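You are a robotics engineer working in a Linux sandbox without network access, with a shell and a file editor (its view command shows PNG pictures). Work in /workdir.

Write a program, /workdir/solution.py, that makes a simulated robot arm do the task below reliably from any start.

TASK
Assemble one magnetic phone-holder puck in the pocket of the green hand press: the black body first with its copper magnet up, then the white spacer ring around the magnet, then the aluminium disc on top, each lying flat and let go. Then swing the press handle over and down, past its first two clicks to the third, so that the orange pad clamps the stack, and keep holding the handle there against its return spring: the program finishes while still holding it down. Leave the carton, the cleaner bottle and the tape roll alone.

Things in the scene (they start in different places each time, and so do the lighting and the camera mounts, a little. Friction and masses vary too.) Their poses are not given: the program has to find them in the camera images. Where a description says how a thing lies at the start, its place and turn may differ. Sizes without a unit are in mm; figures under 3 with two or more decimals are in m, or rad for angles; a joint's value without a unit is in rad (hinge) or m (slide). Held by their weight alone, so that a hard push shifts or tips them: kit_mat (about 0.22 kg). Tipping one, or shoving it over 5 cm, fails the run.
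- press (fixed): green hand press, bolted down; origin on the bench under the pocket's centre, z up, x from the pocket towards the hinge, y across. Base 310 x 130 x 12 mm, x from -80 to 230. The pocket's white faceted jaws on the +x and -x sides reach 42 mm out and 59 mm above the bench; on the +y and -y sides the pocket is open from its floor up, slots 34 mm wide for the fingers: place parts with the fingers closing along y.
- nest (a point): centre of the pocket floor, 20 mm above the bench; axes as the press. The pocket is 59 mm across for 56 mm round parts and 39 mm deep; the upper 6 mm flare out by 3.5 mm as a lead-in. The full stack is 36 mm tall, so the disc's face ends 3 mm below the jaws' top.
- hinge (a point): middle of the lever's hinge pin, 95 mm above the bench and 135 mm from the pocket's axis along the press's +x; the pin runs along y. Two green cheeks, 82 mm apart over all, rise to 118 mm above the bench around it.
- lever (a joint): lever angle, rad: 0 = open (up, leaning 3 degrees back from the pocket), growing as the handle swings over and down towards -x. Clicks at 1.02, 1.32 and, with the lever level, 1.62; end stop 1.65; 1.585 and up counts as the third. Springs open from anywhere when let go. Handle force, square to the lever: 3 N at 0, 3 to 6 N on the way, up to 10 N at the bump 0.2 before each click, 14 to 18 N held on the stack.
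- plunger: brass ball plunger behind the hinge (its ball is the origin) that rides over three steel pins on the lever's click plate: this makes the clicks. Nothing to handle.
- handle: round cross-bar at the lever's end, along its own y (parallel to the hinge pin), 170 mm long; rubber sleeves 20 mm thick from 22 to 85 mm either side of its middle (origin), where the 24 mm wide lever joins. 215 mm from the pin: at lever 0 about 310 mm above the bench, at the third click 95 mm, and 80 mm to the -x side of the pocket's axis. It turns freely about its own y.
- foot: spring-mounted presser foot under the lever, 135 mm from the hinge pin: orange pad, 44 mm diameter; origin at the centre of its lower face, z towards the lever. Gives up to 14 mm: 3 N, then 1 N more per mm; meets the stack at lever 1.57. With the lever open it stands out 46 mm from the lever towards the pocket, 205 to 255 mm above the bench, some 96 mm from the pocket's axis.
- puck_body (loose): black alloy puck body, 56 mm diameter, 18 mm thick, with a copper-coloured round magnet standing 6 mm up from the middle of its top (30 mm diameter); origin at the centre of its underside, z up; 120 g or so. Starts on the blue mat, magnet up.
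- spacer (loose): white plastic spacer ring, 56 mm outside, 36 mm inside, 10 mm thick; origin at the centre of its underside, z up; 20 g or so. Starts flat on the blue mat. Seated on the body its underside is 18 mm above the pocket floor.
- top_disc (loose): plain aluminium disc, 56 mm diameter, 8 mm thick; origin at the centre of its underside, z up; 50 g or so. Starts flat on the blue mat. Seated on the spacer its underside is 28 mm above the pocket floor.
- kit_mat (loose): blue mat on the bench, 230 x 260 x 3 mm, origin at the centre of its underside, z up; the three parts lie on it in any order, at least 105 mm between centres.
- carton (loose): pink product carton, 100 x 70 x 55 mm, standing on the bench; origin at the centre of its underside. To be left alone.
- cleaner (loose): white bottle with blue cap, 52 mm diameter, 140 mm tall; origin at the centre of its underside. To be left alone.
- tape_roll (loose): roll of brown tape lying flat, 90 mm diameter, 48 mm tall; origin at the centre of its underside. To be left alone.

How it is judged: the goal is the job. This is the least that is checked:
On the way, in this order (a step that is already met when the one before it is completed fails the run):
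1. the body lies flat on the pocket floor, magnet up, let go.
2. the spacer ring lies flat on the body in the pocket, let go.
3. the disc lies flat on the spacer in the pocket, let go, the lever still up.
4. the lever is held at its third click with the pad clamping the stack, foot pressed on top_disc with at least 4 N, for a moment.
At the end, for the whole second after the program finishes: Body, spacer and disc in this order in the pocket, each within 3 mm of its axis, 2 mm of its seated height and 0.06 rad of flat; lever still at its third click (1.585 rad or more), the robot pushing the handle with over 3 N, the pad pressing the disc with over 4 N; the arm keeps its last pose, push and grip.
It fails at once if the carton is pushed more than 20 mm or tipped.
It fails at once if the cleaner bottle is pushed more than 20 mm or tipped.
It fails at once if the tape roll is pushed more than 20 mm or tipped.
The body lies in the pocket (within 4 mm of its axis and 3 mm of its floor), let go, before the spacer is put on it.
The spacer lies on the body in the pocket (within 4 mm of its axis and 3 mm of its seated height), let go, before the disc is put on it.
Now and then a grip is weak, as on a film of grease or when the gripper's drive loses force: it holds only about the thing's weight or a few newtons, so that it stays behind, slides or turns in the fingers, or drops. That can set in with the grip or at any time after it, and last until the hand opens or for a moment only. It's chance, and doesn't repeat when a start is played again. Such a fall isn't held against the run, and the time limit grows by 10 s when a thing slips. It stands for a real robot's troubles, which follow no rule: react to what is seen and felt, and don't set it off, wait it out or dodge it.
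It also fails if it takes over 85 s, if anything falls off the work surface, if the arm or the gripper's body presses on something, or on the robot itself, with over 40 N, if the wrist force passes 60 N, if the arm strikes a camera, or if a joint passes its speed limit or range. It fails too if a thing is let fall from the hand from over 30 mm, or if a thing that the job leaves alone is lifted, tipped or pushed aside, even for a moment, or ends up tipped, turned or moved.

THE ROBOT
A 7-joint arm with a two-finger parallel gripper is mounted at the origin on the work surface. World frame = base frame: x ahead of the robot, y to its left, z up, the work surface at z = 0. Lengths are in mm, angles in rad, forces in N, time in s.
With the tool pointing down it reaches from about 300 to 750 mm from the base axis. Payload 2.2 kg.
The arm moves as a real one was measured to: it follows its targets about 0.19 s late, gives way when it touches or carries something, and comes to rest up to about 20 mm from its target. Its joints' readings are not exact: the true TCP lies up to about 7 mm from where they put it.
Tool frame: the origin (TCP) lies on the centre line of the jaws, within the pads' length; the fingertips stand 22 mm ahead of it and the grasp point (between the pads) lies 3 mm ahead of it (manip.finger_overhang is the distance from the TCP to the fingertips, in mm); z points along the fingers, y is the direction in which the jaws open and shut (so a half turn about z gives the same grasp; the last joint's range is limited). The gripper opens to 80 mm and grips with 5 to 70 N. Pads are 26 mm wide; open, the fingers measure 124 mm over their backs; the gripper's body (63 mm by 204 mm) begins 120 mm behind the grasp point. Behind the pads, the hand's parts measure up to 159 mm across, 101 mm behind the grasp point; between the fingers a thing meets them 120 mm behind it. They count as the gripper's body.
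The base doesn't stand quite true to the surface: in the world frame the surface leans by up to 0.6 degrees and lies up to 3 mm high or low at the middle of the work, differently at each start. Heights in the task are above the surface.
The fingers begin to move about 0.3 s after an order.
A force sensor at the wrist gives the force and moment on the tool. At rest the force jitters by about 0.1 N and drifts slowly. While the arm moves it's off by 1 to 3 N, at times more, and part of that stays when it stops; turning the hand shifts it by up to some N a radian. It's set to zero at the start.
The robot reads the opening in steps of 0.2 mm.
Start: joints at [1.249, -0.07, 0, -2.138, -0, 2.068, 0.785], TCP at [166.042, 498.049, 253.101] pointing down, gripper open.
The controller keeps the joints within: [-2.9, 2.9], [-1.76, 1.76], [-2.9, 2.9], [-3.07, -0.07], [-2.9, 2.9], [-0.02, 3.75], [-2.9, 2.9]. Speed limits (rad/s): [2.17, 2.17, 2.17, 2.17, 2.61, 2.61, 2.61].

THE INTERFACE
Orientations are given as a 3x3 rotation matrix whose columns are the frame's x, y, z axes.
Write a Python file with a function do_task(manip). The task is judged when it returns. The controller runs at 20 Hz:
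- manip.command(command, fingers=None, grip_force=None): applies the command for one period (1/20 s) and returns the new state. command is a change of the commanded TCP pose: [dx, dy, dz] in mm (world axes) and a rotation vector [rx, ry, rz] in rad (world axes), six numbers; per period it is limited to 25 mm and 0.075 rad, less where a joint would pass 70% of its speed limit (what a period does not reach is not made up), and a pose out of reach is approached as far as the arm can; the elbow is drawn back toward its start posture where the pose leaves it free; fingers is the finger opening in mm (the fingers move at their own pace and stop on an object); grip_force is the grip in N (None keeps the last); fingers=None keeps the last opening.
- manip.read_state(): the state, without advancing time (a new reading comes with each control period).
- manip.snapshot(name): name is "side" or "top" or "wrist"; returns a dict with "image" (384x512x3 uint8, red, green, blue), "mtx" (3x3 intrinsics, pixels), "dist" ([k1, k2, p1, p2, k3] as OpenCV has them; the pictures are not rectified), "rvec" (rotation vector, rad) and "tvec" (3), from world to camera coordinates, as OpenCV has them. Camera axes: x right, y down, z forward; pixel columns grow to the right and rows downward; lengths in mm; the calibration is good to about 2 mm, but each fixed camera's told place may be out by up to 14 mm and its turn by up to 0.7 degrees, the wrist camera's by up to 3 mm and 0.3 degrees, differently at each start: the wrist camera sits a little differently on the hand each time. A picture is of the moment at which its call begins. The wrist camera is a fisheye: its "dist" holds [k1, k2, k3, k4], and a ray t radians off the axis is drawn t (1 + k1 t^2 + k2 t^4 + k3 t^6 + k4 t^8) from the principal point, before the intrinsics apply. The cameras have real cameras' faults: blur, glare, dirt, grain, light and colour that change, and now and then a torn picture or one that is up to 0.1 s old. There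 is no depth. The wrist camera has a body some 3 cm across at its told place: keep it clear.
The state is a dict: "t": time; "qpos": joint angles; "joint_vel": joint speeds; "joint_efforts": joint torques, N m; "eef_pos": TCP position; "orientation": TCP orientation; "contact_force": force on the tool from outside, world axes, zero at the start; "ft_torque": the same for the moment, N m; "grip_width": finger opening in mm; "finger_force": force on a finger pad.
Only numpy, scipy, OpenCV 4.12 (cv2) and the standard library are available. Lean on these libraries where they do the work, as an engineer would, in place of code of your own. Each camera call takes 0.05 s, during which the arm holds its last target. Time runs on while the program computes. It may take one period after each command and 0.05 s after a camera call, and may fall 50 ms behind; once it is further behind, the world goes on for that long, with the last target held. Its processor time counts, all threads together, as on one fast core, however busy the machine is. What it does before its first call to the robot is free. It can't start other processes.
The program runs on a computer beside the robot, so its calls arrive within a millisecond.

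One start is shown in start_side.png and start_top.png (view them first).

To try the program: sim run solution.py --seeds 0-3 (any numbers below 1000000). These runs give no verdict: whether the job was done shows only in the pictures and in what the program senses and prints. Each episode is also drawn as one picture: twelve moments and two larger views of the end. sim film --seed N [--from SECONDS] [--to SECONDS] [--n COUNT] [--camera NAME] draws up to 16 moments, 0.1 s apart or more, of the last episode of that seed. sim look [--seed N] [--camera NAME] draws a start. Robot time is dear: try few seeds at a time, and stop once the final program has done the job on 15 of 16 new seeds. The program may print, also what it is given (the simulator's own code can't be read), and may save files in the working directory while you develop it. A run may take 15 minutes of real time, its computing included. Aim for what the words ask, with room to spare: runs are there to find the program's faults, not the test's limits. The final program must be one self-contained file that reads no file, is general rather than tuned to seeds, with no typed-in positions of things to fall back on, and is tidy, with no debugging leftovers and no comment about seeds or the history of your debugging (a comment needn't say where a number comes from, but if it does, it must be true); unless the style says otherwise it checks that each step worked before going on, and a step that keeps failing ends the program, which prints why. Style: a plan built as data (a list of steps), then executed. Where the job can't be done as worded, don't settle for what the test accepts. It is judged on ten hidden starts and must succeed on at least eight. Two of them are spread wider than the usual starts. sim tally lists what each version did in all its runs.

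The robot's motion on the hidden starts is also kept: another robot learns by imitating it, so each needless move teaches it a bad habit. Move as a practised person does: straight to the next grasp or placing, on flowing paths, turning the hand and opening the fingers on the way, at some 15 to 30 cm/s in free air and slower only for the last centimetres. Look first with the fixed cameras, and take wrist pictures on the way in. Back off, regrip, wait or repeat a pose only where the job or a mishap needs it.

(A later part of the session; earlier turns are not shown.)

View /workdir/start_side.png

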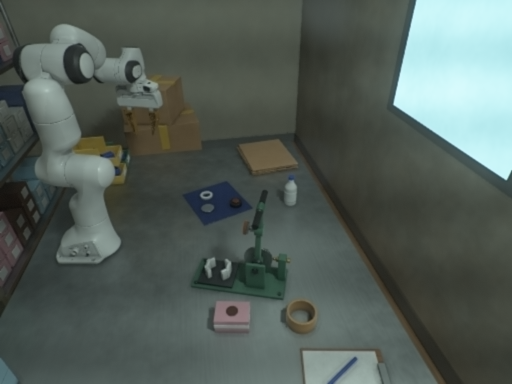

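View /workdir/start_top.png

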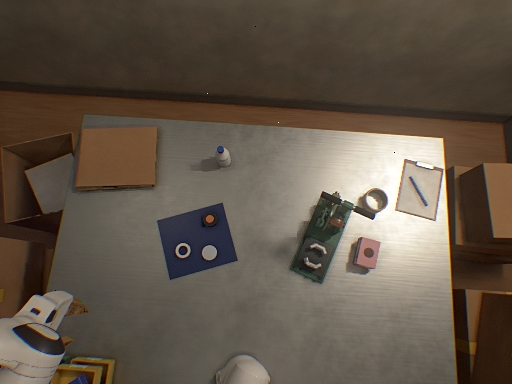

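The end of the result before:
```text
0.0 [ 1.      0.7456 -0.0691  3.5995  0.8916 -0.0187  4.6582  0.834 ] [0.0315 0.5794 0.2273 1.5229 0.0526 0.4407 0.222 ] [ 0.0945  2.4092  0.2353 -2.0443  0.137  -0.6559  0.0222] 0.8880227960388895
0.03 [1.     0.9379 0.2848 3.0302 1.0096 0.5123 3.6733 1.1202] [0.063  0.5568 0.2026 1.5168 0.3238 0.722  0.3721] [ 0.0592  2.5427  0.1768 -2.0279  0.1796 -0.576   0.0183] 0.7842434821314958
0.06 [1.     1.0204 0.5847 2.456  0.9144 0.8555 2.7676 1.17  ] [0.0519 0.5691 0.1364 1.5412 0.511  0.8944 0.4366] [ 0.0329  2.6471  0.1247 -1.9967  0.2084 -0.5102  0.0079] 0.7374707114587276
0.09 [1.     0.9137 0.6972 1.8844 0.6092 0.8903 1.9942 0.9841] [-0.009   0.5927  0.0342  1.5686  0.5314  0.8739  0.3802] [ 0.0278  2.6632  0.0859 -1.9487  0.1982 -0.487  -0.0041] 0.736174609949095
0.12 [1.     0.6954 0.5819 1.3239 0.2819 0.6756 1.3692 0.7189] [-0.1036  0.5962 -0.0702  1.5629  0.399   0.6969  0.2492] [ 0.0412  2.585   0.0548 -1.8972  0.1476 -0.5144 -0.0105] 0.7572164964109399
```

```bash
cd /workdir; cat > dev/fit.py <<'E'
import sys; sys.path[:0]=['dev','.']
from a5 import *
from model import *
from scipy.optimize import least_squares
dt=.0125; data=[]
for n,end in (('exp',99),('0',21)):
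    S,C,R=load(n); Q,Qc=qcmd(S,C,R); t=np.array([s['t'] for s in S]); F=np.array([s['contact_force'] for s in S])
    tt=np.arange(t[0],min(end,t[-1]),dt); Qi=np.array([np.interp(tt,t,c) for c in Q.T]).T
    J=np.array([fk(q,290.3)[2] for q in Qi]); Fz=np.interp(tt,t,F[:,2]); Fz=np.where(Fz>3,Fz,0)
    t2=np.r_[t,t[1:][np.diff(t)>.07]-.05]; Q2=np.r_[Qc,Qc[:-1][np.diff(t)>.07]]; o=np.argsort(t2)
    data.append((t2[o],Q2[o],tt,Qi,J,Fz))
def simulate(P):
    out=[]; B=len(P); p=[P[:,k,None,None] for k in range(8)]; f=P[:,8:15]; bias=P[:,15:22]
    for t,Qc,tt,Qi,J,Fz in data:
        U=np.array([[np.interp(tt-d,t,c) for c in Qc.T] for d in P[:,22]]); q=np.tile(Qi[0],(B,1)); v=0*q
        for i in range(len(tt)):
            if i%4==0: K,D,M=mats(J[i],p); A=M+dt*D+dt*dt*K; Ad=np.einsum('bjj->bj',A)
            b=np.einsum('bij,bj->bi',M,v)+dt*(np.einsum('bij,bj->bi',K,U[:,:,i]-q)+bias+J[i][2]*1e-3*Fz[i])
            for _ in range(3):
                for j in range(7):
                    r=b[:,j]-(A[:,j]*v).sum(1)+Ad[:,j]*v[:,j]; v[:,j]=(r-np.clip(r,-dt*f[:,j],dt*f[:,j]))/Ad[:,j]
            q=q+dt*v
            if i%4==0: out.append((q-Qi[i])@J[i].T*[1,1,1,200,200,100])
    return np.concatenate(out,1)
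x=np.r_[1,1,.8,2,1,1,2,1, .4,.9,.4,1.5,.55,.9,.4, 0,-2.5,0,2,-.2,.5,0, .07]
h=np.r_[[.03]*22,.003]
def jac(x):
    r=simulate(np.vstack([x,x+np.diag(h)])); return ((r[1:]-r[0])/h[:,None]).T
r=least_squares(lambda x:simulate(x[None])[0],x,jac,bounds=(np.r_[.99,[0.01]*14,[-9]*7,0],np.r_[1.01,[20]*21,.2]),x_scale=h,max_nfev=25,loss='soft_l1')
print(r.x, r.fun.reshape(-1,6).std(0)); np.save('dev/armfit.npy',r.x)
E
time python3 dev/fit.py
```

```text
[ 0.99    2.2842  4.0493  1.4553  2.1042  4.4494  2.4025  3.2819  1.8886  1.7177  2.8651  2.6399  3.3637  3.5185  1.7278  1.2967  4.1069 -0.8552
 -2.427   1.064   0.2454 -0.0269  0.0773] [1.6151 1.2893 1.5808 0.5151 0.5765 0.322 ]

real	0m56.912s
user	1m2.409s
sys	0m0.156s
```

```bash
cd /workdir; cat > dev/fake.py <<'E'
import numpy as np,sys
sys.path[:0]=['dev','.']
from kin import fk
from model import *
from scipy.spatial.transform import Rotation as Ro
X=np.load('/workdir/dev/armfit.npy'); Q0=np.array([1.249,-.07,0,-2.138,0,2.068,.785])
LO=np.array([-2.9,-1.76,-2.9,-3.07,-2.9,-.02,-2.9]);HI=np.array([2.9,1.76,2.9,-.07,2.9,3.75,2.9]); VM=np.array([2.17]*4+[2.61]*3)*.7*.05
class Fake:
    def __init__(s,fs=1):
        s.q=Q0.copy(); s.v=0*Q0; s.qc=Q0.copy(); s.p,s.R,_=fk(Q0,290.3); s.t=0; s.h=[Q0.copy()]*3; s.fs=fs; s.upd(); s.clip=0
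    def upd(s):
        p,R,s.J=fk(s.q,290.3); s.st=dict(t=s.t,eef_pos=p,orientation=R,qpos=s.q.copy(),contact_force=np.zeros(3),grip_width=80,finger_force=0)
    def read_state(s): return s.st
    def tick(s):
        s.h=s.h[1:]+[s.qc.copy()]; K,D,M=mats(s.J,X)
        for k in range(4):
            u=(k+1)/4+2-X[22]/.05-1; u=max(u,0); i=int(u); qc=s.h[i]+(u-i)*(s.h[min(i+1,2)]-s.h[i])
            s.q,s.v=advance(s.q,s.v,qc,K,D,M,X[8:15]*s.fs,X[15:22],.0125)
        s.t+=.05; s.upd()
    def command(s,c,fingers=None,grip_force=None):
        p=s.p+c[:3]; R=Ro.from_rotvec(c[3:]).as_matrix()@s.R; q=s.qc.copy()
        for it in range(2):
            pp,r,J=fk(q,290.3); Ji=np.linalg.pinv(J); q+=Ji@np.r_[p-pp,Ro.from_matrix(R@r.T).as_rotvec()]
            if it==0: q+=(np.eye(7)-Ji@J)@(Q0-q)*.02
        k=max(1,np.max(abs(q-s.qc)/VM)); s.clip=max(s.clip,np.max(abs(q-s.qc)/VM)); s.qc=np.clip(s.qc+(q-s.qc)/k,LO,HI); s.p,s.R,_=fk(s.qc,290.3); s.tick(); return s.st
E
cat > dev/tune.py <<'E'
import sys; sys.path[:0]=['dev','.']
from fake import *
import solution as S, itertools
from multiprocessing import Pool
UP=S.UP
class Arm(S.Arm):
    def step(self,aim):
        g=self.g; past=np.array(self.past)
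        due=np.mean([[np.interp(self.time-g['lag']+o,past[:,0],c) for c in past.T[1:]] for o in (-.075,-.025,.025,.075)],0)
        tw=S.hand_axes(due)*Ro.from_matrix(self.state['orientation']).inv()
        e=np.r_[due[:3]-self.position,tw.as_rotvec()]
        ki=g['ki']/(1+(self.speed/g['v0'])**2)
        self.trim+=self.elapsed()*(np.r_[[ki]*3,[g['kr']]*3]*e+g['nl']*np.r_[np.clip(e[:3],-1.5,1.5),0,0,0])
        off=self.trim+np.r_[[g['kp']]*3,0,0,0]*e
        move=aim[:3]+off[:3]-self.sent[0]; turn=(Ro.from_rotvec(off[3:])*S.hand_axes(aim)*self.sent[1].inv()).as_rotvec()
        self.sent=self.sent[0]+move,Ro.from_rotvec(turn)*self.sent[1]
        self.state=self.manip.command(np.r_[move,turn]); self.aim=np.array(aim); self.past.append(np.r_[self.time,aim])
def trial(g):
    rng=np.random.default_rng(0); ep=[];el=[];T=0;ez=[]
    for k in range(4):
        f=Fake(fs=[1,1.25][k%2]); j=S.Job(f); a=j.arm=Arm(f); a.g=g
        j.press=np.array([rng.uniform(420,550),rng.uniform(-240,40),0,rng.uniform(-.6,-.15)])
        for n in range(2):
            sp=np.array([rng.uniform(370,640),rng.uniform(220,400),3]); tips=sp+22*UP
            pts=[tips+130*UP,tips,tips-UP]
            if n: pts=[a.aim[:3]+10*UP,j.at_press(0,0,160),j.beside_press(sp,110)]+pts
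            def run(r,goal,v):
                for rem in a.follow(r): r.limit=v+g['k']*max(rem-8,0)
                a.hold(.2); return a.position-goal
            e=run(S.Route(a,pts,j.placing_yaw),tips,25); ep.append(np.linalg.norm(e[:2])); ez.append(e[2]); a.hold(.5)
            m=j.at_press(0,0,81)
            e=run(S.Route(a,[a.aim[:3]+60*UP,j.beside_press(a.position,95),m+70*UP,m+1*UP,m],j.placing_yaw),m,30); el.append(np.linalg.norm(e[:2])); a.hold(.5)
        T+=f.t
    return 'pick %.1f max %.1f  place %.1f max %.1f z %.1f T %.1f'%(np.mean(ep),max(ep),np.mean(el),max(el),np.abs(ez).max(),T/4)
if __name__=='__main__':
    base=dict(lag=.21,ki=3,kp=.3,kr=2,nl=0,v0=1e4,k=3.5); gs=[base]
    for k,vs in dict(lag=(.18,.24),ki=(2,4.5),kp=(0,.6,.9),kr=(1,3),nl=(2,4),v0=(100,200),k=(2.5,5)).items(): gs+=[dict(base,**{k:v}) for v in vs]
    gs+=[dict(base,kp=.6,ki=4,nl=3),dict(base,kp=.6,ki=4,nl=3,v0=150),dict(base,kp=.8,ki=5,nl=3,v0=150),dict(base,kp=.6,ki=3,nl=5,v0=150)]
    for g,r in zip(gs,Pool(4).map(trial,gs)): print({k:v for k,v in g.items() if v!=base[k]},r)
E
time OMP_NUM_THREADS=1 python3 dev/tune.py
```

```text
{} pick 3.0 max 4.8  place 3.7 max 5.0 z 5.7 T 14.8
{'lag': 0.18} pick 2.0 max 4.9  place 4.0 max 5.7 z 4.3 T 14.8
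{'lag': 0.24} pick 3.3 max 4.2  place 3.2 max 4.6 z 2.0 T 14.8
{'ki': 2} pick 3.1 max 4.6  place 3.6 max 6.4 z 4.3 T 14.8
{'ki': 4.5} pick 2.9 max 4.6  place 4.0 max 6.4 z 9.7 T 14.8
{'kp': 0} pick 4.3 max 5.5  place 3.7 max 5.2 z 3.8 T 14.8
{'kp': 0.6} pick 2.2 max 3.9  place 3.2 max 4.4 z 6.3 T 14.8
{'kp': 0.9} pick 2.4 max 3.7  place 3.4 max 5.6 z 4.4 T 14.8
{'kr': 1} pick 3.4 max 5.5  place 3.1 max 4.1 z 1.6 T 14.8
{'kr': 3} pick 2.2 max 5.6  place 4.2 max 6.4 z 3.0 T 14.8
{'nl': 2} pick 2.7 max 4.6  place 3.6 max 5.9 z 7.2 T 14.8
{'nl': 4} pick 2.9 max 4.6  place 3.7 max 6.3 z 8.4 T 14.8
{'v0': 100} pick 1.9 max 4.1  place 2.8 max 5.4 z 4.1 T 14.8
{'v0': 200} pick 2.8 max 4.3  place 3.2 max 5.2 z 5.2 T 14.8
{'k': 2.5} pick 1.4 max 3.2  place 3.4 max 5.3 z 4.0 T 15.3
{'k': 5} pick 4.8 max 7.1  place 3.7 max 5.7 z 4.6 T 14.4
{'ki': 4, 'kp': 0.6, 'nl': 3} pick 2.9 max 6.7  place 2.8 max 5.8 z 8.3 T 14.8
{'ki': 4, 'kp': 0.6, 'nl': 3, 'v0': 150} pick 3.0 max 3.8  place 2.8 max 5.0 z 9.5 T 14.8
{'ki': 5, 'kp': 0.8, 'nl': 3, 'v0': 150} pick 3.9 max 6.3  place 3.5 max 5.9 z 7.4 T 14.8
{'kp': 0.6, 'nl': 5, 'v0': 150} pick 2.8 max 3.3  place 2.8 max 5.2 z 8.7 T 14.8

real	0m19.761s
user	1m1.238s
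sys	0m0.275s
```

```bash
cd /workdir; python3 - <<'E'
s=open('dev/tune.py').read()
s=s.replace("off=self.trim+np.r_[[g['kp']]*3,0,0,0]*e","""off=self.trim+np.r_[[g['kp']]*3,0,0,0]*e
        if g['ff']:
            if not hasattr(self,'z'): self.z=np.zeros(7); self.o=np.zeros(6)
            J=fk(self.state['qpos'],290.3)[2]; Ji=np.linalg.pinv(J)
            d=np.r_[aim[:3]-self.aim[:3],(S.hand_axes(aim)*S.hand_axes(self.aim).inv()).as_rotvec()]
            dq=Ji@d+(np.eye(7)-Ji@J)@(Q0-self.state['qpos'])*.02
            self.z=np.sign(dq)+(self.z-np.sign(dq))*np.exp(-abs(dq)/g['w'])
            K,D,M=mats(J,X); off+=g['ff']*J@np.linalg.solve(K,X[8:15]*self.z+g['visc']*(D-.11*K)@dq/.05)""")
s=s.replace("m+70*UP,m+1*UP,m]","m+g['H']*UP,m+g['L']*UP,m]").replace("tips+130*UP,tips,","tips+(g['H']+60)*UP,tips+g['L']*UP,")
s=s[:s.index("    base=dict")]+'''    base=dict(lag=.21,ki=3,kp=.6,kr=1.5,nl=0,v0=150,k=3,ff=0,w=.004,visc=0,H=70,L=1); gs=[base]
    for k,vs in dict(k=(2,),L=(40,60),H=(100,)).items(): gs+=[dict(base,**{k:v}) for v in vs]
    gs+=[dict(base,L=50,k=2),dict(base,L=50,k=2,nl=3),dict(base,L=50,k=2.5,nl=3,kr=.7),dict(base,L=50,k=2.5,nl=3,kr=3)]
    for ff in (.6,1,1.3):
        for visc in (0,1): gs+=[dict(base,ff=ff,visc=visc),dict(base,ff=ff,visc=visc,L=40)]
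    for g,r in zip(gs,Pool(4).map(trial,gs)): print({k:v for k,v in g.items() if v!=base[k]},r)
'''
open('dev/tune.py','w').write(s)
E
OMP_NUM_THREADS=1 python3 dev/tune.py
```

```text
{} pick 1.2 max 1.5  place 2.5 max 4.7 z 4.9 T 15.0
{'k': 2} pick 0.9 max 2.2  place 2.2 max 3.9 z 1.6 T 15.8
{'L': 40} pick 1.2 max 2.4  place 2.4 max 3.8 z 2.4 T 15.5
{'L': 60} pick 1.1 max 1.8  place 2.4 max 3.7 z 1.0 T 15.7
{'H': 100} pick 1.0 max 1.3  place 2.5 max 3.6 z 2.7 T 15.4
{'k': 2, 'L': 50} pick 0.6 max 1.3  place 2.3 max 3.7 z 2.4 T 16.2
{'nl': 3, 'k': 2, 'L': 50} pick 0.8 max 1.2  place 2.4 max 3.4 z 5.2 T 16.2
{'kr': 0.7, 'nl': 3, 'k': 2.5, 'L': 50} pick 1.8 max 4.1  place 1.9 max 2.8 z 2.2 T 15.9
{'kr': 3, 'nl': 3, 'k': 2.5, 'L': 50} pick 2.3 max 3.3  place 1.1 max 2.8 z 4.6 T 15.9
{'ff': 0.6} pick 1.3 max 3.1  place 1.6 max 4.5 z 3.8 T 15.0
{'ff': 0.6, 'L': 40} pick 1.4 max 2.6  place 1.8 max 3.8 z 3.1 T 15.5
{'ff': 0.6, 'visc': 1} pick 1.5 max 2.7  place 1.1 max 1.6 z 0.7 T 15.0
{'ff': 0.6, 'visc': 1, 'L': 40} pick 1.3 max 2.4  place 1.0 max 1.9 z 0.7 T 15.5
{'ff': 1} pick 1.4 max 2.3  place 1.5 max 4.2 z 2.2 T 15.0
{'ff': 1, 'L': 40} pick 1.0 max 1.6  place 1.8 max 3.9 z 2.0 T 15.5
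{'ff': 1, 'visc': 1} pick 1.7 max 2.8  place 1.2 max 2.2 z 0.5 T 15.0
{'ff': 1, 'visc': 1, 'L': 40} pick 0.9 max 1.4  place 1.1 max 1.6 z 0.7 T 15.5
{'ff': 1.3} pick 1.5 max 2.5  place 2.0 max 4.0 z 1.1 T 15.0
{'ff': 1.3, 'L': 40} pick 1.0 max 1.7  place 2.2 max 3.7 z 0.7 T 15.5
{'ff': 1.3, 'visc': 1} pick 1.8 max 2.9  place 1.4 max 2.8 z 0.7 T 15.0
{'ff': 1.3, 'visc': 1, 'L': 40} pick 1.3 max 2.5  place 1.4 max 1.9 z 0.9 T 15.5
```

```bash
cd /workdir; cat > dev/a6.py <<'E'
import pickle,sys,numpy as np,cv2
sys.path[:0]=['dev','.']
import solution as S
np.set_printoptions(precision=3,suppress=True,linewidth=170)
log,pics,lines=pickle.load(open('data/r0.pkl','rb')); ims=[]
for n,st,p in pics:
    if n=='wrist' and round(st['t'],2) in (5.87,6.47,9.17,18.22):
        P=S.Picture(p); R=st['orientation']
        r=S.sight_press(P,np.array([430,-66,4.]),-.56,10); print(st['t'],np.arctan2(R[1,0],R[0,0])-np.pi,R[:,2],S.Rotation.from_matrix(R.T@P.axes).as_rotvec(),R.T@(P.centre-st['eef_pos']))
        im=cv2.resize(p['image'],None,fx=3,fy=3,interpolation=cv2.INTER_CUBIC)
        for u in P.project(S.placed(S.PRESS_FRONT,r[:3],r[3])[0])*3+1: cv2.circle(im,(int(u[0]),int(u[1])),2,(255,0,0),-1)
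        w=st['grip_width']/2
        for u in P.project(st['eef_pos']+np.array([[x,y,22] for x in (-13,0,13) for y in (-w,w)])@R.T)*3+1: cv2.circle(im,(int(u[0]),int(u[1])),3,(0,0,255),-1)
        ims.append(im[180:900,450:1250,::-1])
cv2.imwrite('dev/o.png',np.vstack([np.hstack(ims[:2]),np.hstack(ims[2:])]))
E
python3 dev/a6.py
```

View /workdir/dev/o.png

```text
  press [430.7 -68.    3.8] -0.535 0.82 0.86
5.8667 -0.5974721711300419 [-0.004  0.012 -1.   ] [-0.203 -0.201  1.561] [  76.004  -17.161 -162.825]
  press [429.9 -65.8   4. ] -0.541 0.68 0.93
6.4667 -0.5298976986472157 [-0.004 -0.012 -1.   ] [-0.203 -0.201  1.561] [  76.007  -17.182 -162.809]
  press [431.  -65.3   4.7] -0.534 0.74 0.87
9.1667 -0.5327692484891946 [ 0.008  0.002 -1.   ] [-0.203 -0.201  1.561] [  76.013  -17.181 -162.812]
  press [429.5 -66.    4.9] -0.561 0.59 0.81
18.2167 -0.5338278165527277 [ 0.003 -0.001 -1.   ] [-0.203 -0.201  1.561] [  76.003  -17.172 -162.826]
```

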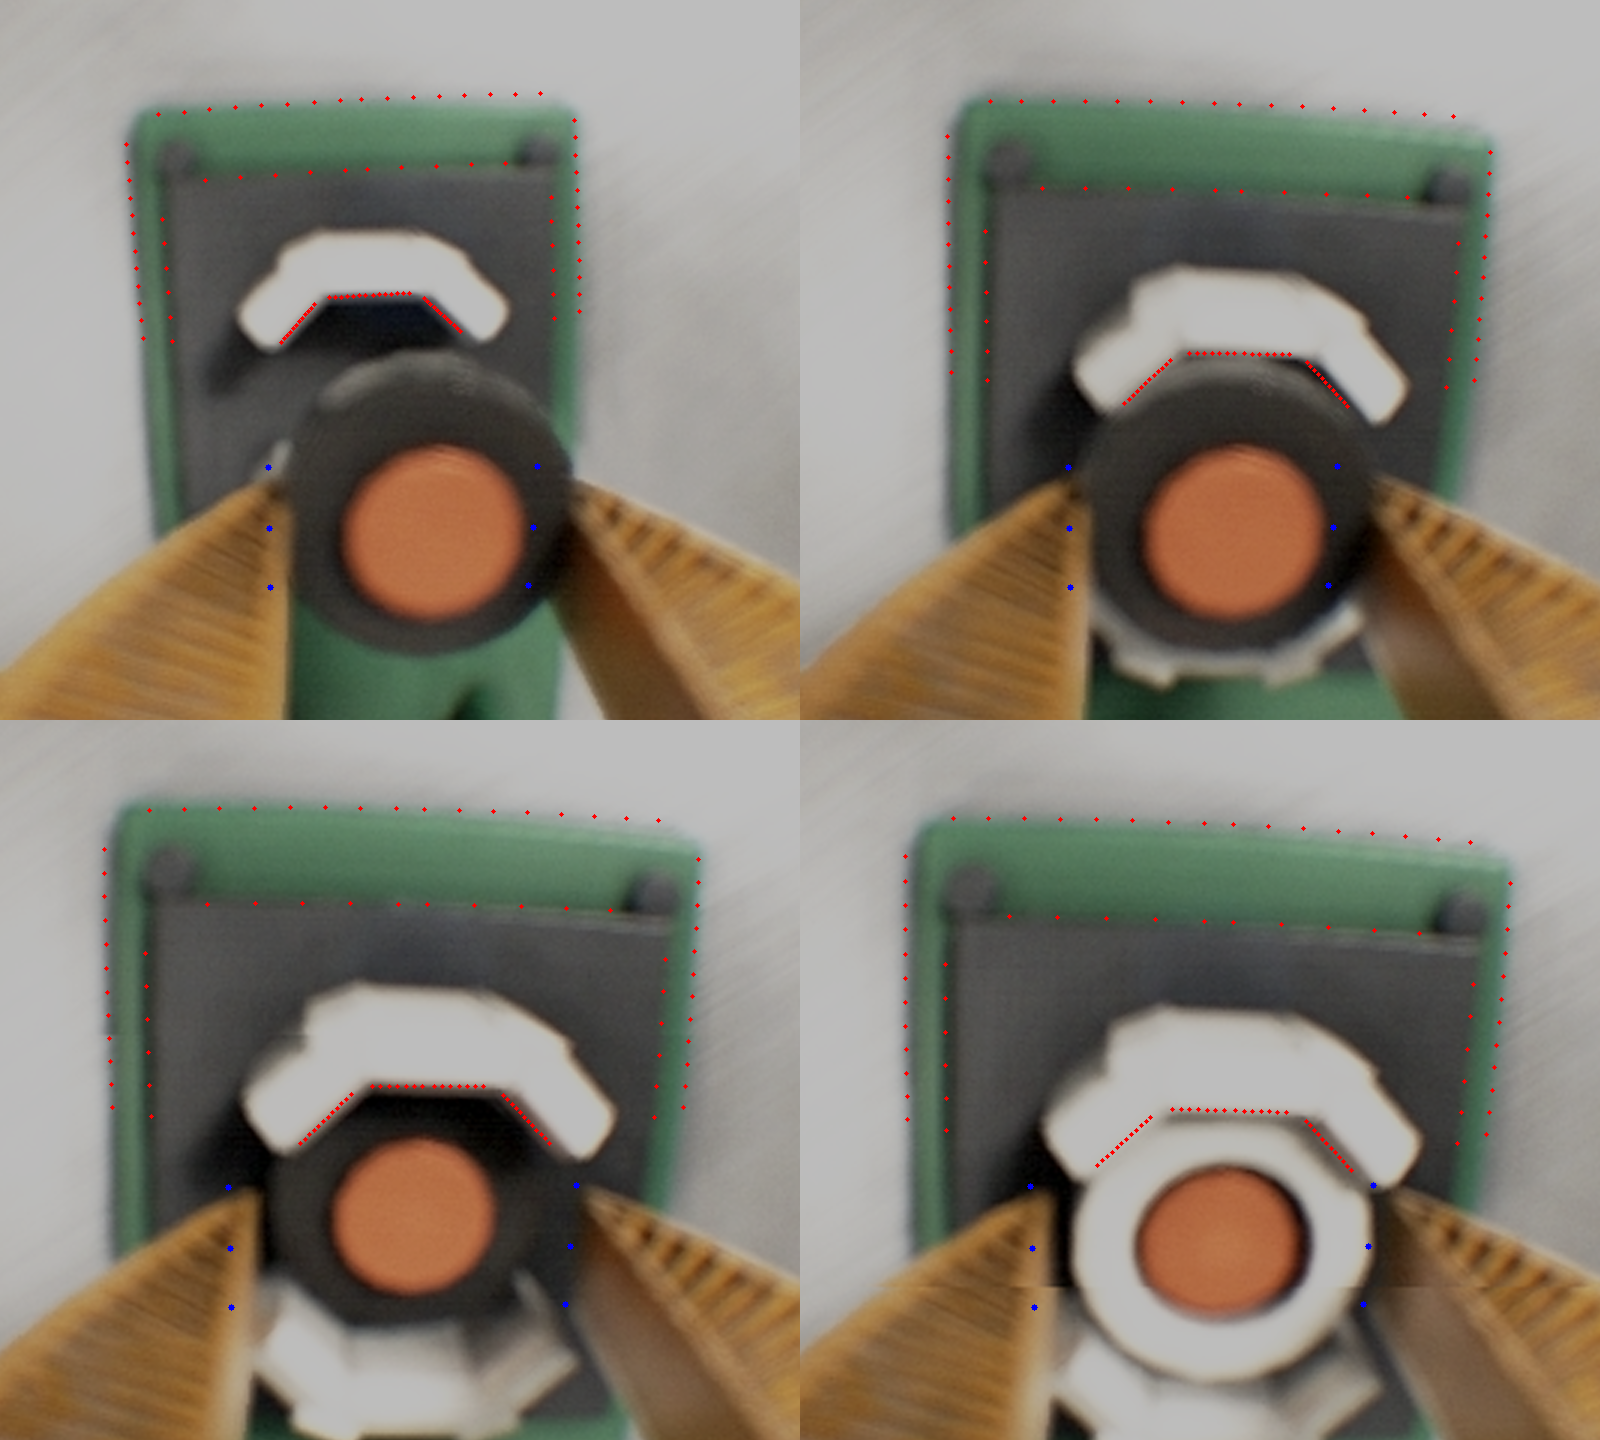

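```bash
cd /workdir; cat > dev/a7.py <<'E'
import pickle,sys,numpy as np,cv2
sys.path[:0]=['dev','.']
import solution as S
from plot import plot
log,pics,lines=pickle.load(open('data/r0.pkl','rb')); P=[S.Picture(p) for n,st,p in pics if n=='wrist' and round(st['t'],2)==9.17][0]
o=np.arange(-12,12.01,.25); pan=[]
for nm,e in dict(frontL=S.line((-80,-45),(-80,-35),12,8),frontR=S.line((-80,35),(-80,45),12,8),sideL=S.line((-50,-65),(-35,-65),12,8),sideR=S.line((-35,65),(-50,65),12,8),plateF=S.line((-60,-15),(-60,15),20,8)).items():
    p,n=S.placed(e,np.array([431,-65.3,4.7]),-.59); v=P.sample(P.project(p[:,None]+n[:,None]*o[:,None])).mean(0)
    pan.append((nm+' (offset + = inward)',o,np.c_[v,4*(v[:,1]-v[:,0]/2-v[:,2]/2)]))
plot(pan,W=1000,H=220)
E
python3 dev/a7.py
```

View /workdir/dev/o.png

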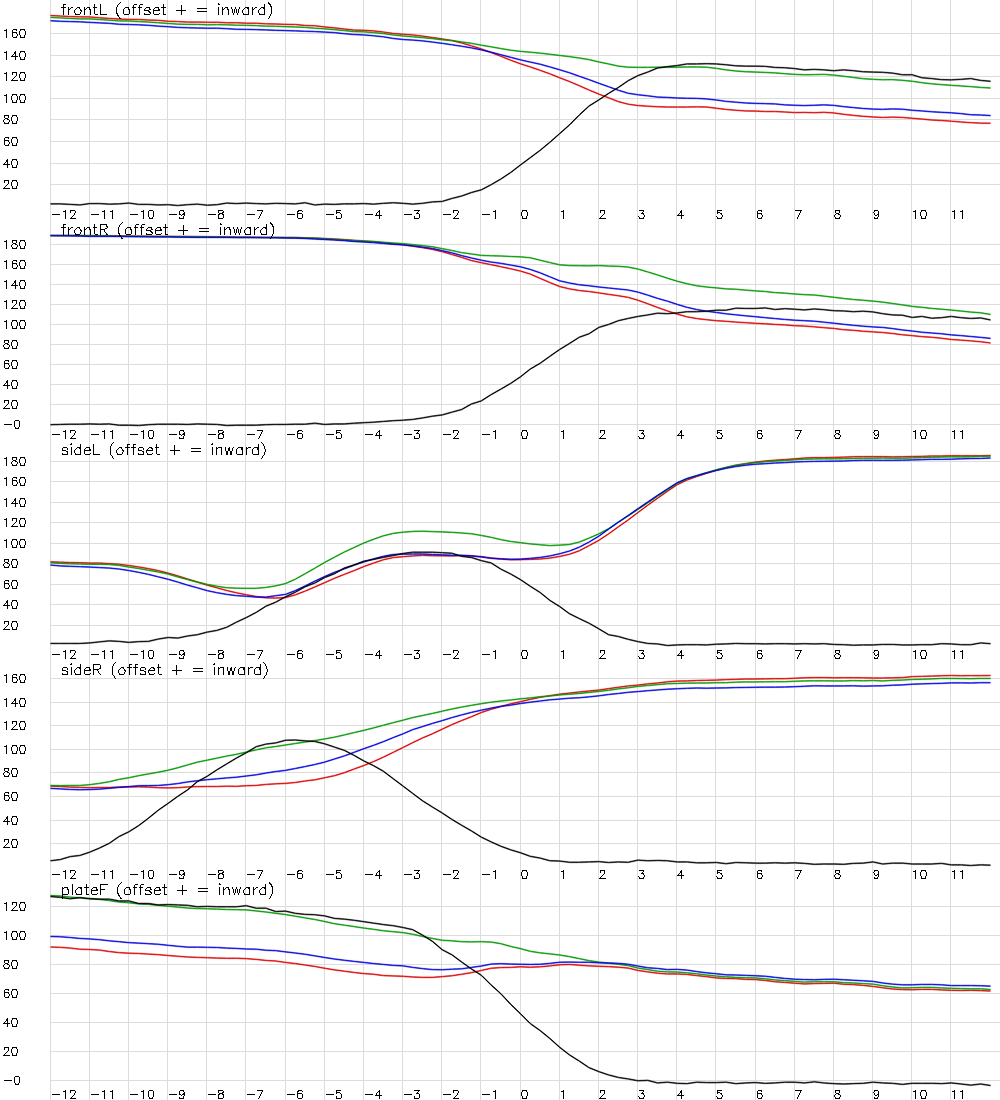

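```bash
cd /workdir; python3 - <<'E'
s=open('solution.py').read()
def rep(a,b):
    global s
    assert s.count(a)==1,(a,s.count(a)); s=s.replace(a,b)
def between(a,b,new):
    global s
    i=s.index(a); j=s.index(b,i) if b else len(s); s=s[:i]+new+s[j:]

between('# Robot\n','class Mishap','''# Robot
PERIOD = 0.05
LAG = 0.21
FINGER_TIP = 22.0  # from the TCP to the fingertips
GRASP_POINT = 3.0  # from the TCP to the middle of the pads
OPEN = 80.0
PART_GRIP, HANDLE_GRIP = 30.0, 65.0
CRUISE, CREEP, ACCELERATION, TURN_RATE = 270.0, 25.0, 600.0, 1.1
EASING = 3.2  # on the way in to a contact: speed gained per mm still to go, 1/s
TOUCH_FORCE, JAM_FORCE = 3.0, 14.0
# Denavit-Hartenberg rows (a, d, twist in quarter turns), and the arm's servo as fitted to
# recorded moves, in SI units: six Cartesian gains followed by seven joint gains.
LINKS = ((0, 333, 0), (0, 0, -1), (0, 316, 1), (82.5, 0, 1), (-82.5, 384, -1), (0, 0, 1), (88, 0, 1))
STIFFNESS = np.array([740, 740, 740, 34, 34, 34, 162, 121, 202, 101, 142, 101, 40.0])
DRAG = np.array([-28, -28, -28, 0.4, 0.4, 0.4, 0, 13.4, 0, 11.1, -2.2, -2.2, 0])
FRICTION = np.array([1.9, 1.7, 2.9, 2.6, 3.4, 3.5, 1.7])

# Parts and press
PART_WIDTH = 56.0
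MAT_TOP, BASE_TOP, POCKET_FLOOR, JAW_TOP = 3.0, 12.0, 20.0, 59.0
HINGE = np.array([135.0, 0.0, 95.0])
LEVER_LENGTH, LEVER_LEVEL, LEVER_STOP = 215.0, 1.62, 1.65
HANDLE_Y, HANDLE_WIDTH = -52.0, 20.0
HANDLE_TILT = 0.6  # leaning the hand keeps the raised handle within reach
CLAMP_FORCE = 21.0  # more than the clicks and the stack can push back


''')
between('def line(','# seat: height','''def line(start, end, z, count, green=0):
    """Points on a straight level edge, as rows of x, y, z, the normal's x and y, and green.

    green is 1 or -1 where green paint lies to the right or left of the line, else 0.
    """
    along = np.subtract(end, start) / np.linalg.norm(np.subtract(end, start))
    return np.c_[np.linspace(start, end, count), np.tile([z, along[1], -along[0], green], (count, 1))]


def arc(radius, z, middle, count):
    """Points on a little more than half of a level circle, in the same form."""
    angle = middle + np.linspace(-1.9, 1.9, count)
    c, s = np.cos(angle), np.sin(angle)
    return np.c_[radius * c, radius * s, np.full(count, z), c, s, np.zeros(count)]


def mirrored(*edges):
    half = np.vstack(edges)
    return np.vstack([half, half * [1, -1, 1, 1, -1, 1]])


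''')
between('PRESS_FRONT = ','\n\n# ------','''PRESS_FRONT = mirrored(
    line((-80, 3), (-80, 55), BASE_TOP, 8, 1), line((-72, 65), (-15, 65), BASE_TOP, 12, 1),
    line((-60, 3), (-60, 42), POCKET_FLOOR, 6, -1), line((-50, 55), (-15, 55), POCKET_FLOOR, 6, -1),
    line((-29.5, 1), (-29.5, 10), 53, 6), line((-28, 13.7), (-19, 22.7), 53, 8))
PRESS_OUTLINE = mirrored(
    line((-80, 3), (-80, 55), BASE_TOP, 10), line((-72, 65), (150, 65), BASE_TOP, 36),
    line((-60, 3), (-60, 42), POCKET_FLOOR, 6), line((60, 3), (60, 42), POCKET_FLOOR, 6))
''')
rep("edges[:, 3:] @ turn","edges[:, 3:5] @ turn")
between("        best = np.linalg.norm(slope, axis=2)","        for tolerance","""        greening = edges[:, 5:] * (slope @ [-1.5, 3.0, -1.5])
        strength = np.where(painted[:, None], greening, np.linalg.norm(slope, axis=2))
        best, contrast = strength.argmax(axis=1), np.maximum(strength.max(axis=1), 0)
        crest = np.maximum(strength - 0.6 * contrast[:, None], 0) + 1e-9
        weight = contrast / (contrast + 2.0) * (np.abs(offsets[best]) < window - 0.6 * grain)
        glow = -np.sign(slope[np.arange(len(edges)), best].sum(axis=1)) * ~painted
        rays = (points - picture.centre) / (picture.centre[2] - points[:, 2:])
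        jacobian = np.c_[normals[:, :2], (normals * rays).sum(axis=1),
                         np.cross(points - origin - moved[:3], normals)[:, 2], glow]
        seen = crest @ offsets / crest.sum(axis=1) + jacobian[:, :4] @ moved[:4]
""")
rep("    moved = np.zeros(5)\n    for window in (4.0 * grain, 2.5 * grain):","    painted = edges[:, 5] != 0\n    moved = np.zeros(5)\n    for window in (4.5 * grain, 3.5 * grain):")
between("def sight_part","def sight_press",'''def sight_part(picture, part, guess, reach, height_doubt=0.01):
    """The centre of the part's underside if it lies flat within reach of guess, else None."""
    origin, score = match_edges(picture, part.edges, guess, picture.bearing(guess), reach)
    origin, _, share = fit_edges(picture, part.edges, origin, picture.bearing(origin), height_doubt)
    print("  part", part.name, origin.round(1), round(score, 2), round(share, 2))
    return origin if score > 0.45 and share > 0.5 else None


''')
between("    # The white jaws give","    origin, outline_score",'''    # The white jaws give the pocket, and the green base stretches from there towards the hinge.
    base_centre = centre + [x[base].mean(), y[base].mean(), 0]
    jaw_level = base_centre * [1, 1, 0] + JAW_TOP * UP
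    _, _, light = tints(picture.plan_view(jaw_level, 200, 4.0))
    fits = []
    for yaw in np.linspace(0, np.pi, 10, endpoint=False):
        x, y = grid(27, 4.0, yaw)
        radius = np.hypot(x, y)
        jaws = (radius > 29.5) & (radius < 42) & (np.abs(y) < 0.72 * radius)
        fits.append((*peak(correlate((light,), (jaws * 1.0,), radius < 52), 4.0), yaw))
    offset, score, yaw = max(fits, key=lambda fit: fit[1])
    yaw = yaw - np.pi if (about_z(-yaw) @ offset)[0] > 0 else yaw
    origin = (jaw_level + offset) * [1, 1, 0]
    fits = [(*match_edges(picture, PRESS_OUTLINE, origin, yaw + turn, 6, 3.0), yaw + turn)
            for turn in np.linspace(-0.24, 0.24, 9)]
''')
rep("np.percentile(green[bench], 99) / 3)","np.percentile(green[bench], 99.3) / 2)")

rep("def __init__(self, arm, points, yaw, tilt=0.0, turning=(0.0, 0.7), creep=0.0, end_speed=0.0):","def __init__(self, arm, points, yaw, tilt=0.0, turning=(0.0, 0.7), creep=None):")
rep("""        speeds = np.minimum(speeds, np.where(self.marks > self.length - creep, CREEP, CRUISE))
        speeds[-1] = max(end_speed, CREEP)
""","""        speeds = np.minimum(speeds, CRUISE)
        if creep is not None:
            speeds = np.minimum(speeds, CREEP + EASING * np.maximum(self.length - creep - self.marks, 0))
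        speeds[-1] = CREEP
""")
rep("self.shift = np.zeros(3)","self.shift = np.zeros(5)")
rep("travelled, wanted, shift = 0.0, np.zeros(3), np.zeros(3)","travelled, wanted, shift = 0.0, np.zeros(5), np.zeros(5)")
rep("self.step(pose + np.r_[shift, 0, 0])","self.step(pose + shift)")
rep("class Route:",'''def tool_jacobian(joints, tcp):
    """The TCP's linear (m) and angular velocity per unit speed of each joint."""
    origin, axes, columns = np.zeros(3), np.eye(3), []
    for (a, d, twist), angle in zip(LINKS, joints):
        origin = origin + a * axes[:, 0]
        axes = axes @ Rotation.from_euler("XZ", [twist * np.pi / 2, angle]).as_matrix()
        origin = origin + d * axes[:, 2]
        columns.append(np.r_[np.cross(axes[:, 2], tcp - origin) / 1000, axes[:, 2]])
    return np.transpose(columns)


class Route:''')
rep("        self.trim_gain = np.ones(6)\n","        self.trimming = True\n        self.sliding = np.zeros(7)  # the way each joint last moved, from -1 to 1\n        self.commanded_at = self.time\n")
between("    def look(self","        move = aim[:3]",'''    def look(self, camera="wrist"):
        """Take a picture; self.state is left as it was at that moment."""
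        self.state = self.manip.read_state()
        picture = Picture(self.manip.snapshot(camera))
        self.past.append(np.r_[self.time + PERIOD, self.aim])
        return picture

    def elapsed(self):
        """How far the next command has to carry the aim in time; a picture costs a period."""
        return np.clip(self.manip.read_state()["t"] + PERIOD - self.commanded_at, PERIOD, 2 * PERIOD)

    def lead(self, aim, dt):
        """How far the command must run ahead of aim to overcome friction and drag in the joints."""
        jacobian = tool_jacobian(self.state["qpos"], self.position)
        change = np.r_[(aim[:3] - self.aim[:3]) / 1000, (hand_axes(aim) * hand_axes(self.aim).inv()).as_rotvec()]
        joint_change = np.linalg.pinv(jacobian) @ change
        self.sliding += (np.sign(joint_change) - self.sliding) * (1 - np.exp(-np.abs(joint_change) / 0.004))
        springs = np.vstack([jacobian, np.eye(7)])
        torque = FRICTION * self.sliding + springs.T * DRAG @ springs @ joint_change / dt
        lead = jacobian @ np.linalg.solve(springs.T * STIFFNESS @ springs, 0.85 * torque)
        return lead * [1000, 1000, 1000, 1, 1, 1]

    def step(self, aim):
        dt = self.elapsed()
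        self.state = self.manip.read_state()
        past = np.array(self.past)
        moments = self.time - LAG + PERIOD * np.array([-1.5, -0.5, 0.5, 1.5])
        due = np.array([np.interp(moments, past[:, 0], column).mean() for column in past.T[1:]])
        twist = hand_axes(due) * Rotation.from_matrix(self.state["orientation"]).inv()
        error = np.r_[due[:3] - self.position, twist.as_rotvec()] * self.trimming
        self.trim += dt * error * np.repeat([3.0 / (1 + (self.speed / 150) ** 2), 1.5], 3)
        offset = self.trim + error * np.repeat([0.6, 0.0], 3) + self.lead(aim, dt)
''')
rep("        self.aim = np.array(aim)\n","        self.aim, self.commanded_at = np.array(aim), self.time\n")
between("    def stop(self","\n\n# -----",'''    def stop(self, rise=0.0):
        """Make the present position, raised a little, the aim."""
        self.aim[:3] = self.position
        self.past = deque([np.r_[self.time, self.aim]], maxlen=12)
        self.speed = 0.0
        self.step(self.aim + np.r_[rise * UP, 0, 0])

    def grasp(self, force):
        """Close the fingers and wait until they have come to rest."""
        self.fingers, self.grip = 0.0, force
        self.hold(0.4)
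        widths = deque([self.width + 1, self.width], maxlen=2)
        self.hold(1.5, lambda: widths.append(self.width) or widths[0] - widths[1] < 0.7 and self.state["finger_force"] > 0.5)

    def release(self, width):
        """Open the fingers and wait until they are clear of a thing this wide."""
        self.fingers = OPEN
        self.hold(1.5, lambda: self.width > width + 3)
''')
between("    def survey(self)","    def on_handle",'''    def survey(self):
        pictures = [self.arm.look("top") for _ in range(3)]
        pictures[0].image = np.sort([picture.image for picture in pictures], axis=0)[1]
        self.spots, self.press = survey_bench(pictures[0])

    def pick(self, part):
        arm = self.arm
        arm.fingers = OPEN
        start = self.spots[part.name].copy()
        tips = start + FINGER_TIP * UP
        points = [tips + 130 * UP, tips + 10 * UP, tips - 16 * UP]
        if np.linalg.norm(self.in_press(arm.position)[:2]) < 30:
            points = [arm.aim[:3] + 10 * UP, self.at_press(0, 0, 160), self.beside_press(start, 110)] + points
        route = Route(arm, points, self.placing_yaw, creep=16 + 6)
        sightings = deque(maxlen=3)
        touched = False
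        for tick, remaining in enumerate(arm.follow(route)):
            spot = self.spots[part.name]
            height = arm.position[2] - FINGER_TIP - spot[2]
            aside = np.linalg.norm((arm.position - spot)[:2])
            if height > 22:
                arm.tare()
            elif arm.force[2] > TOUCH_FORCE:
                touched = True
                break
            if aside < 90 and height > 25 and tick % 3 == 0:
                guess = spot if self.registered else np.r_[spot[:2], start[2]]
                seen = sight_part(arm.look(), part, guess, 45 if len(sightings) < 3 else 15, 0.01 if self.registered else 8.0)
                if seen is not None:
                    sightings.append(seen)
                    self.spots[part.name] = np.median(sightings, axis=0)
                    route.shift[:3] = self.spots[part.name] - start
            lined_up = len(sightings) > 1 and aside < 6
            clearance = arm.aim[2] - FINGER_TIP - spot[2] - part.height - 8
            route.limit = CRUISE if lined_up or height < part.height + 4 else max(4.0, 2 * EASING * clearance)
        print("touch", part.name, touched, (arm.position - self.spots[part.name] - FINGER_TIP * UP).round(1), self.spots[part.name].round(1))
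        if not touched:
            raise Mishap("no touch")
        self.spots[part.name][2] = arm.position[2] - FINGER_TIP
        if not self.registered:
            self.registered = True
            error = self.spots[part.name] - start
            self.press[:3] += error
            for name in self.spots:
                if name != part.name:
                    self.spots[name] = self.spots[name] + error
        arm.stop(rise=1.5)
        arm.grasp(PART_GRIP)
        if not PART_WIDTH - 7 < arm.width < PART_WIDTH + 2:
            raise Mishap("missed")
        seen = sight_part(arm.look(), part, np.r_[arm.position[:2], self.spots[part.name][2]], 10)
        self.held_at = arm.state["orientation"].T @ (seen - arm.position)
        print("held", self.held_at.round(1), arm.width, arm.state["finger_force"])

    def place(self, part):
        arm = self.arm

        def seated():
            pose = np.r_[self.at_press(0, 0, POCKET_FLOOR + part.seat), self.placing_yaw, 0.0]
            pose[:3] -= hand_axes(pose).apply(self.held_at)
            return pose

        start = seated()
        depth = JAW_TOP - POCKET_FLOOR - part.seat
        mouth = start[:3] + depth * UP
        route = Route(arm, [arm.aim[:3] + 60 * UP, self.beside_press(arm.position, 95), mouth + 70 * UP, mouth + 15 * UP,
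                            start[:3] - 25 * UP], start[3], creep=25 + 5)
        touched = False
        for tick, remaining in enumerate(arm.follow(route)):
            if arm.width < PART_WIDTH - 9:
                raise Mishap("dropped")
            underside = self.in_press(arm.position + arm.state["orientation"] @ self.held_at)
            aside, height = np.linalg.norm(underside[:2]), underside[2] - JAW_TOP
            if aside > 40 or height > 6:
                arm.tare()
            elif arm.force[2] > (TOUCH_FORCE + 1 if height + depth < 2.5 else JAM_FORCE):
                touched = True
                break
            elif height < 0:
                route.shift[:2] += 1.5 * PERIOD * (arm.force - np.clip(arm.force, -1.5, 1.5))[:2]
            if aside < (25 if len(self.press_sightings) > 3 else 60) and height > 5 and tick % 3 == 0:
                seen = sight_press(arm.look(), self.press[:3], self.press[3], 20)
                if seen is not None:
                    self.press_sightings.append(seen)
                    self.press = np.median(self.press_sightings, axis=0)
                    route.shift = seated() - start
            clearance = max(arm.aim[2] - seated()[2] - depth - 3, 0)
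            if aside < 40:
                print("  at", underside.round(1), arm.force.round(1))
                route.limit = EASING * clearance + (45.0 if aside < 2.0 or height < 0 else 4.0)
        print("seat", part.name, touched, (underside - (POCKET_FLOOR + part.seat) * UP).round(1), self.press.round(2))
        arm.stop()
        arm.release(PART_WIDTH)
        sight_part(arm.look(), part, self.at_press(0, 0, POCKET_FLOOR + part.seat), 8)

''')
between("        arm.fingers, arm.grip = 0.0, HANDLE_GRIP",'        print("handle"','''        arm.hold(0.15)
        arm.tare()
        arm.trimming = False
        arm.grasp(HANDLE_GRIP)
''')
open('solution.py','w').write(s)
r=open('dev/rec.py').read().replace("aim=a.aim.copy()","aim=sys._getframe(1).f_locals['aim'].copy()"); open('dev/rec.py','w').write(r)
E
cat > dev/tops.py <<'E'
import pickle,time,numpy as np,cv2,sys
sys.path.insert(0,'.')
import solution as S
np.set_printoptions(precision=1,suppress=True); cv2.setNumThreads(1)
for s in range(16):
    out=[];S.print=lambda *a:out.append(' '.join(map(str,a[1:] if a[0]=='  top' else a)))
    t=time.time(); r=S.survey_bench(S.Picture(pickle.load(open('data/s%d.pkl'%s,'rb'))['top']))
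    print(s,'%.2f'%(time.time()-t),*out)
E
python3 dev/tops.py; python3 dev/a6.py
```

View /workdir/dev/o.png

```text
0 0.44 body [548. 233.   3.] 0.71 spacer [428. 383.   3.] 0.78 disc [443. 239.   3.] 0.82   top press [429. -64.   0.] -0.598 0.75 0.85 0.9
1 0.44 body [486. 233.   3.] 0.86 spacer [621. 224.   3.] 0.84 disc [588. 344.   3.] 0.92   top press [500. -72.   0.] -0.165 0.76 0.89 0.95
2 0.43 body [588. 340.   3.] 0.63 spacer [654. 259.   3.] 0.8 disc [540. 220.   3.] 0.83   top press [ 452. -236.    0.] -0.561 0.69 0.77 0.77
3 0.45 body [396. 261.   3.] 0.75 spacer [480. 375.   3.] 0.74 disc [390. 351.   3.] 0.87   top press [ 417. -117.    0.] -0.335 0.73 0.89 0.78
4 0.43 body [403. 332.   3.] 0.82 spacer [355. 248.   3.] 0.75 disc [496. 290.   3.] 0.87   top press [ 447. -113.    0.] -0.578 0.74 0.9 0.96
5 0.47 body [505. 204.   3.] 0.8 spacer [559. 273.   3.] 0.84 disc [550. 120.   3.] 0.91   top press [ 459. -178.    0.] -0.467 0.71 0.83 0.56
6 0.46 body [453. 257.   3.] 0.78 spacer [558. 275.   3.] 0.73 disc [498. 134.   3.] 0.86   top press [ 431. -200.    0.] -0.421 0.71 0.83 0.91
7 0.44 body [504. 303.   3.] 0.75 spacer [486. 435.   3.] 0.77 disc [414. 345.   3.] 0.87   top press [520.  41.   0.] -0.487 0.71 0.77 0.8
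8 0.45 body [479. 285.   3.] 0.83 spacer [458. 408.   3.] 0.78 disc [371. 288.   3.] 0.87   top press [514.  20.   0.] -0.251 0.75 0.95 0.97
9 0.46 body [480. 323.   3.] 0.67 spacer [390. 314.   3.] 0.74 disc [447. 176.   3.] 0.84   top press [464. -75.   0.] -0.253 0.75 0.87 0.89
10 0.55 body [578. 254.   3.] 0.82 spacer [533. 386.   3.] 0.77 disc [485. 299.   3.] 0.84   top press [ 491. -236.    0.] -0.538 0.72 0.83 0.91
11 0.52 body [479. 231.   3.] 0.86 spacer [401. 285.   3.] 0.81 disc [380. 201.   3.] 0.88   top press [ 445. -208.   -0.] -0.588 0.74 0.9 0.94
12 0.55 body [582. 247.   3.] 0.82 spacer [588. 349.   3.] 0.78 disc [660. 295.   3.] 0.81   top press [497.  16.   0.] -0.52 0.75 0.84 0.9
13 0.58 body [549. 401.   3.] 0.65 spacer [639. 284.   3.] 0.8 disc [525. 263.   3.] 0.78   top press [556.  58.   0.] -0.481 0.74 0.74 0.87
14 0.53 body [490. 156.   3.] 0.8 spacer [601. 201.   3.] 0.82 disc [487. 255.   3.] 0.86   top press [ 461. -222.    0.] -0.206 0.74 0.84 0.91
15 0.49 body [447. 188.   3.] 0.81 spacer [573. 221.   3.] 0.8 disc [495. 284.   3.] 0.85   top press [464. -80.   0.] -0.578 0.73 0.84 0.91
  press [431.  -67.9   0.5] -0.561 0.82 0.8
5.8667 -0.5974721711300419 [-0.004  0.012 -1.   ] [-0.203 -0.201  1.561] [  76.004  -17.161 -162.825]
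  press [430.9 -66.1   1.4] -0.569 0.73 0.93
6.4667 -0.5298976986472157 [-0.004 -0.012 -1.   ] [-0.203 -0.201  1.561] [  76.007  -17.182 -162.809]
  press [431.1 -65.3   1.9] -0.564 0.79 0.84
9.1667 -0.5327692484891946 [ 0.008  0.002 -1.   ] [-0.203 -0.201  1.561] [  76.013  -17.181 -162.812]
  press [430.8 -65.7   1.6] -0.574 0.69 0.85
18.2167 -0.5338278165527277 [ 0.003 -0.001 -1.   ] [-0.203 -0.201  1.561] [  76.003  -17.172 -162.826]
```

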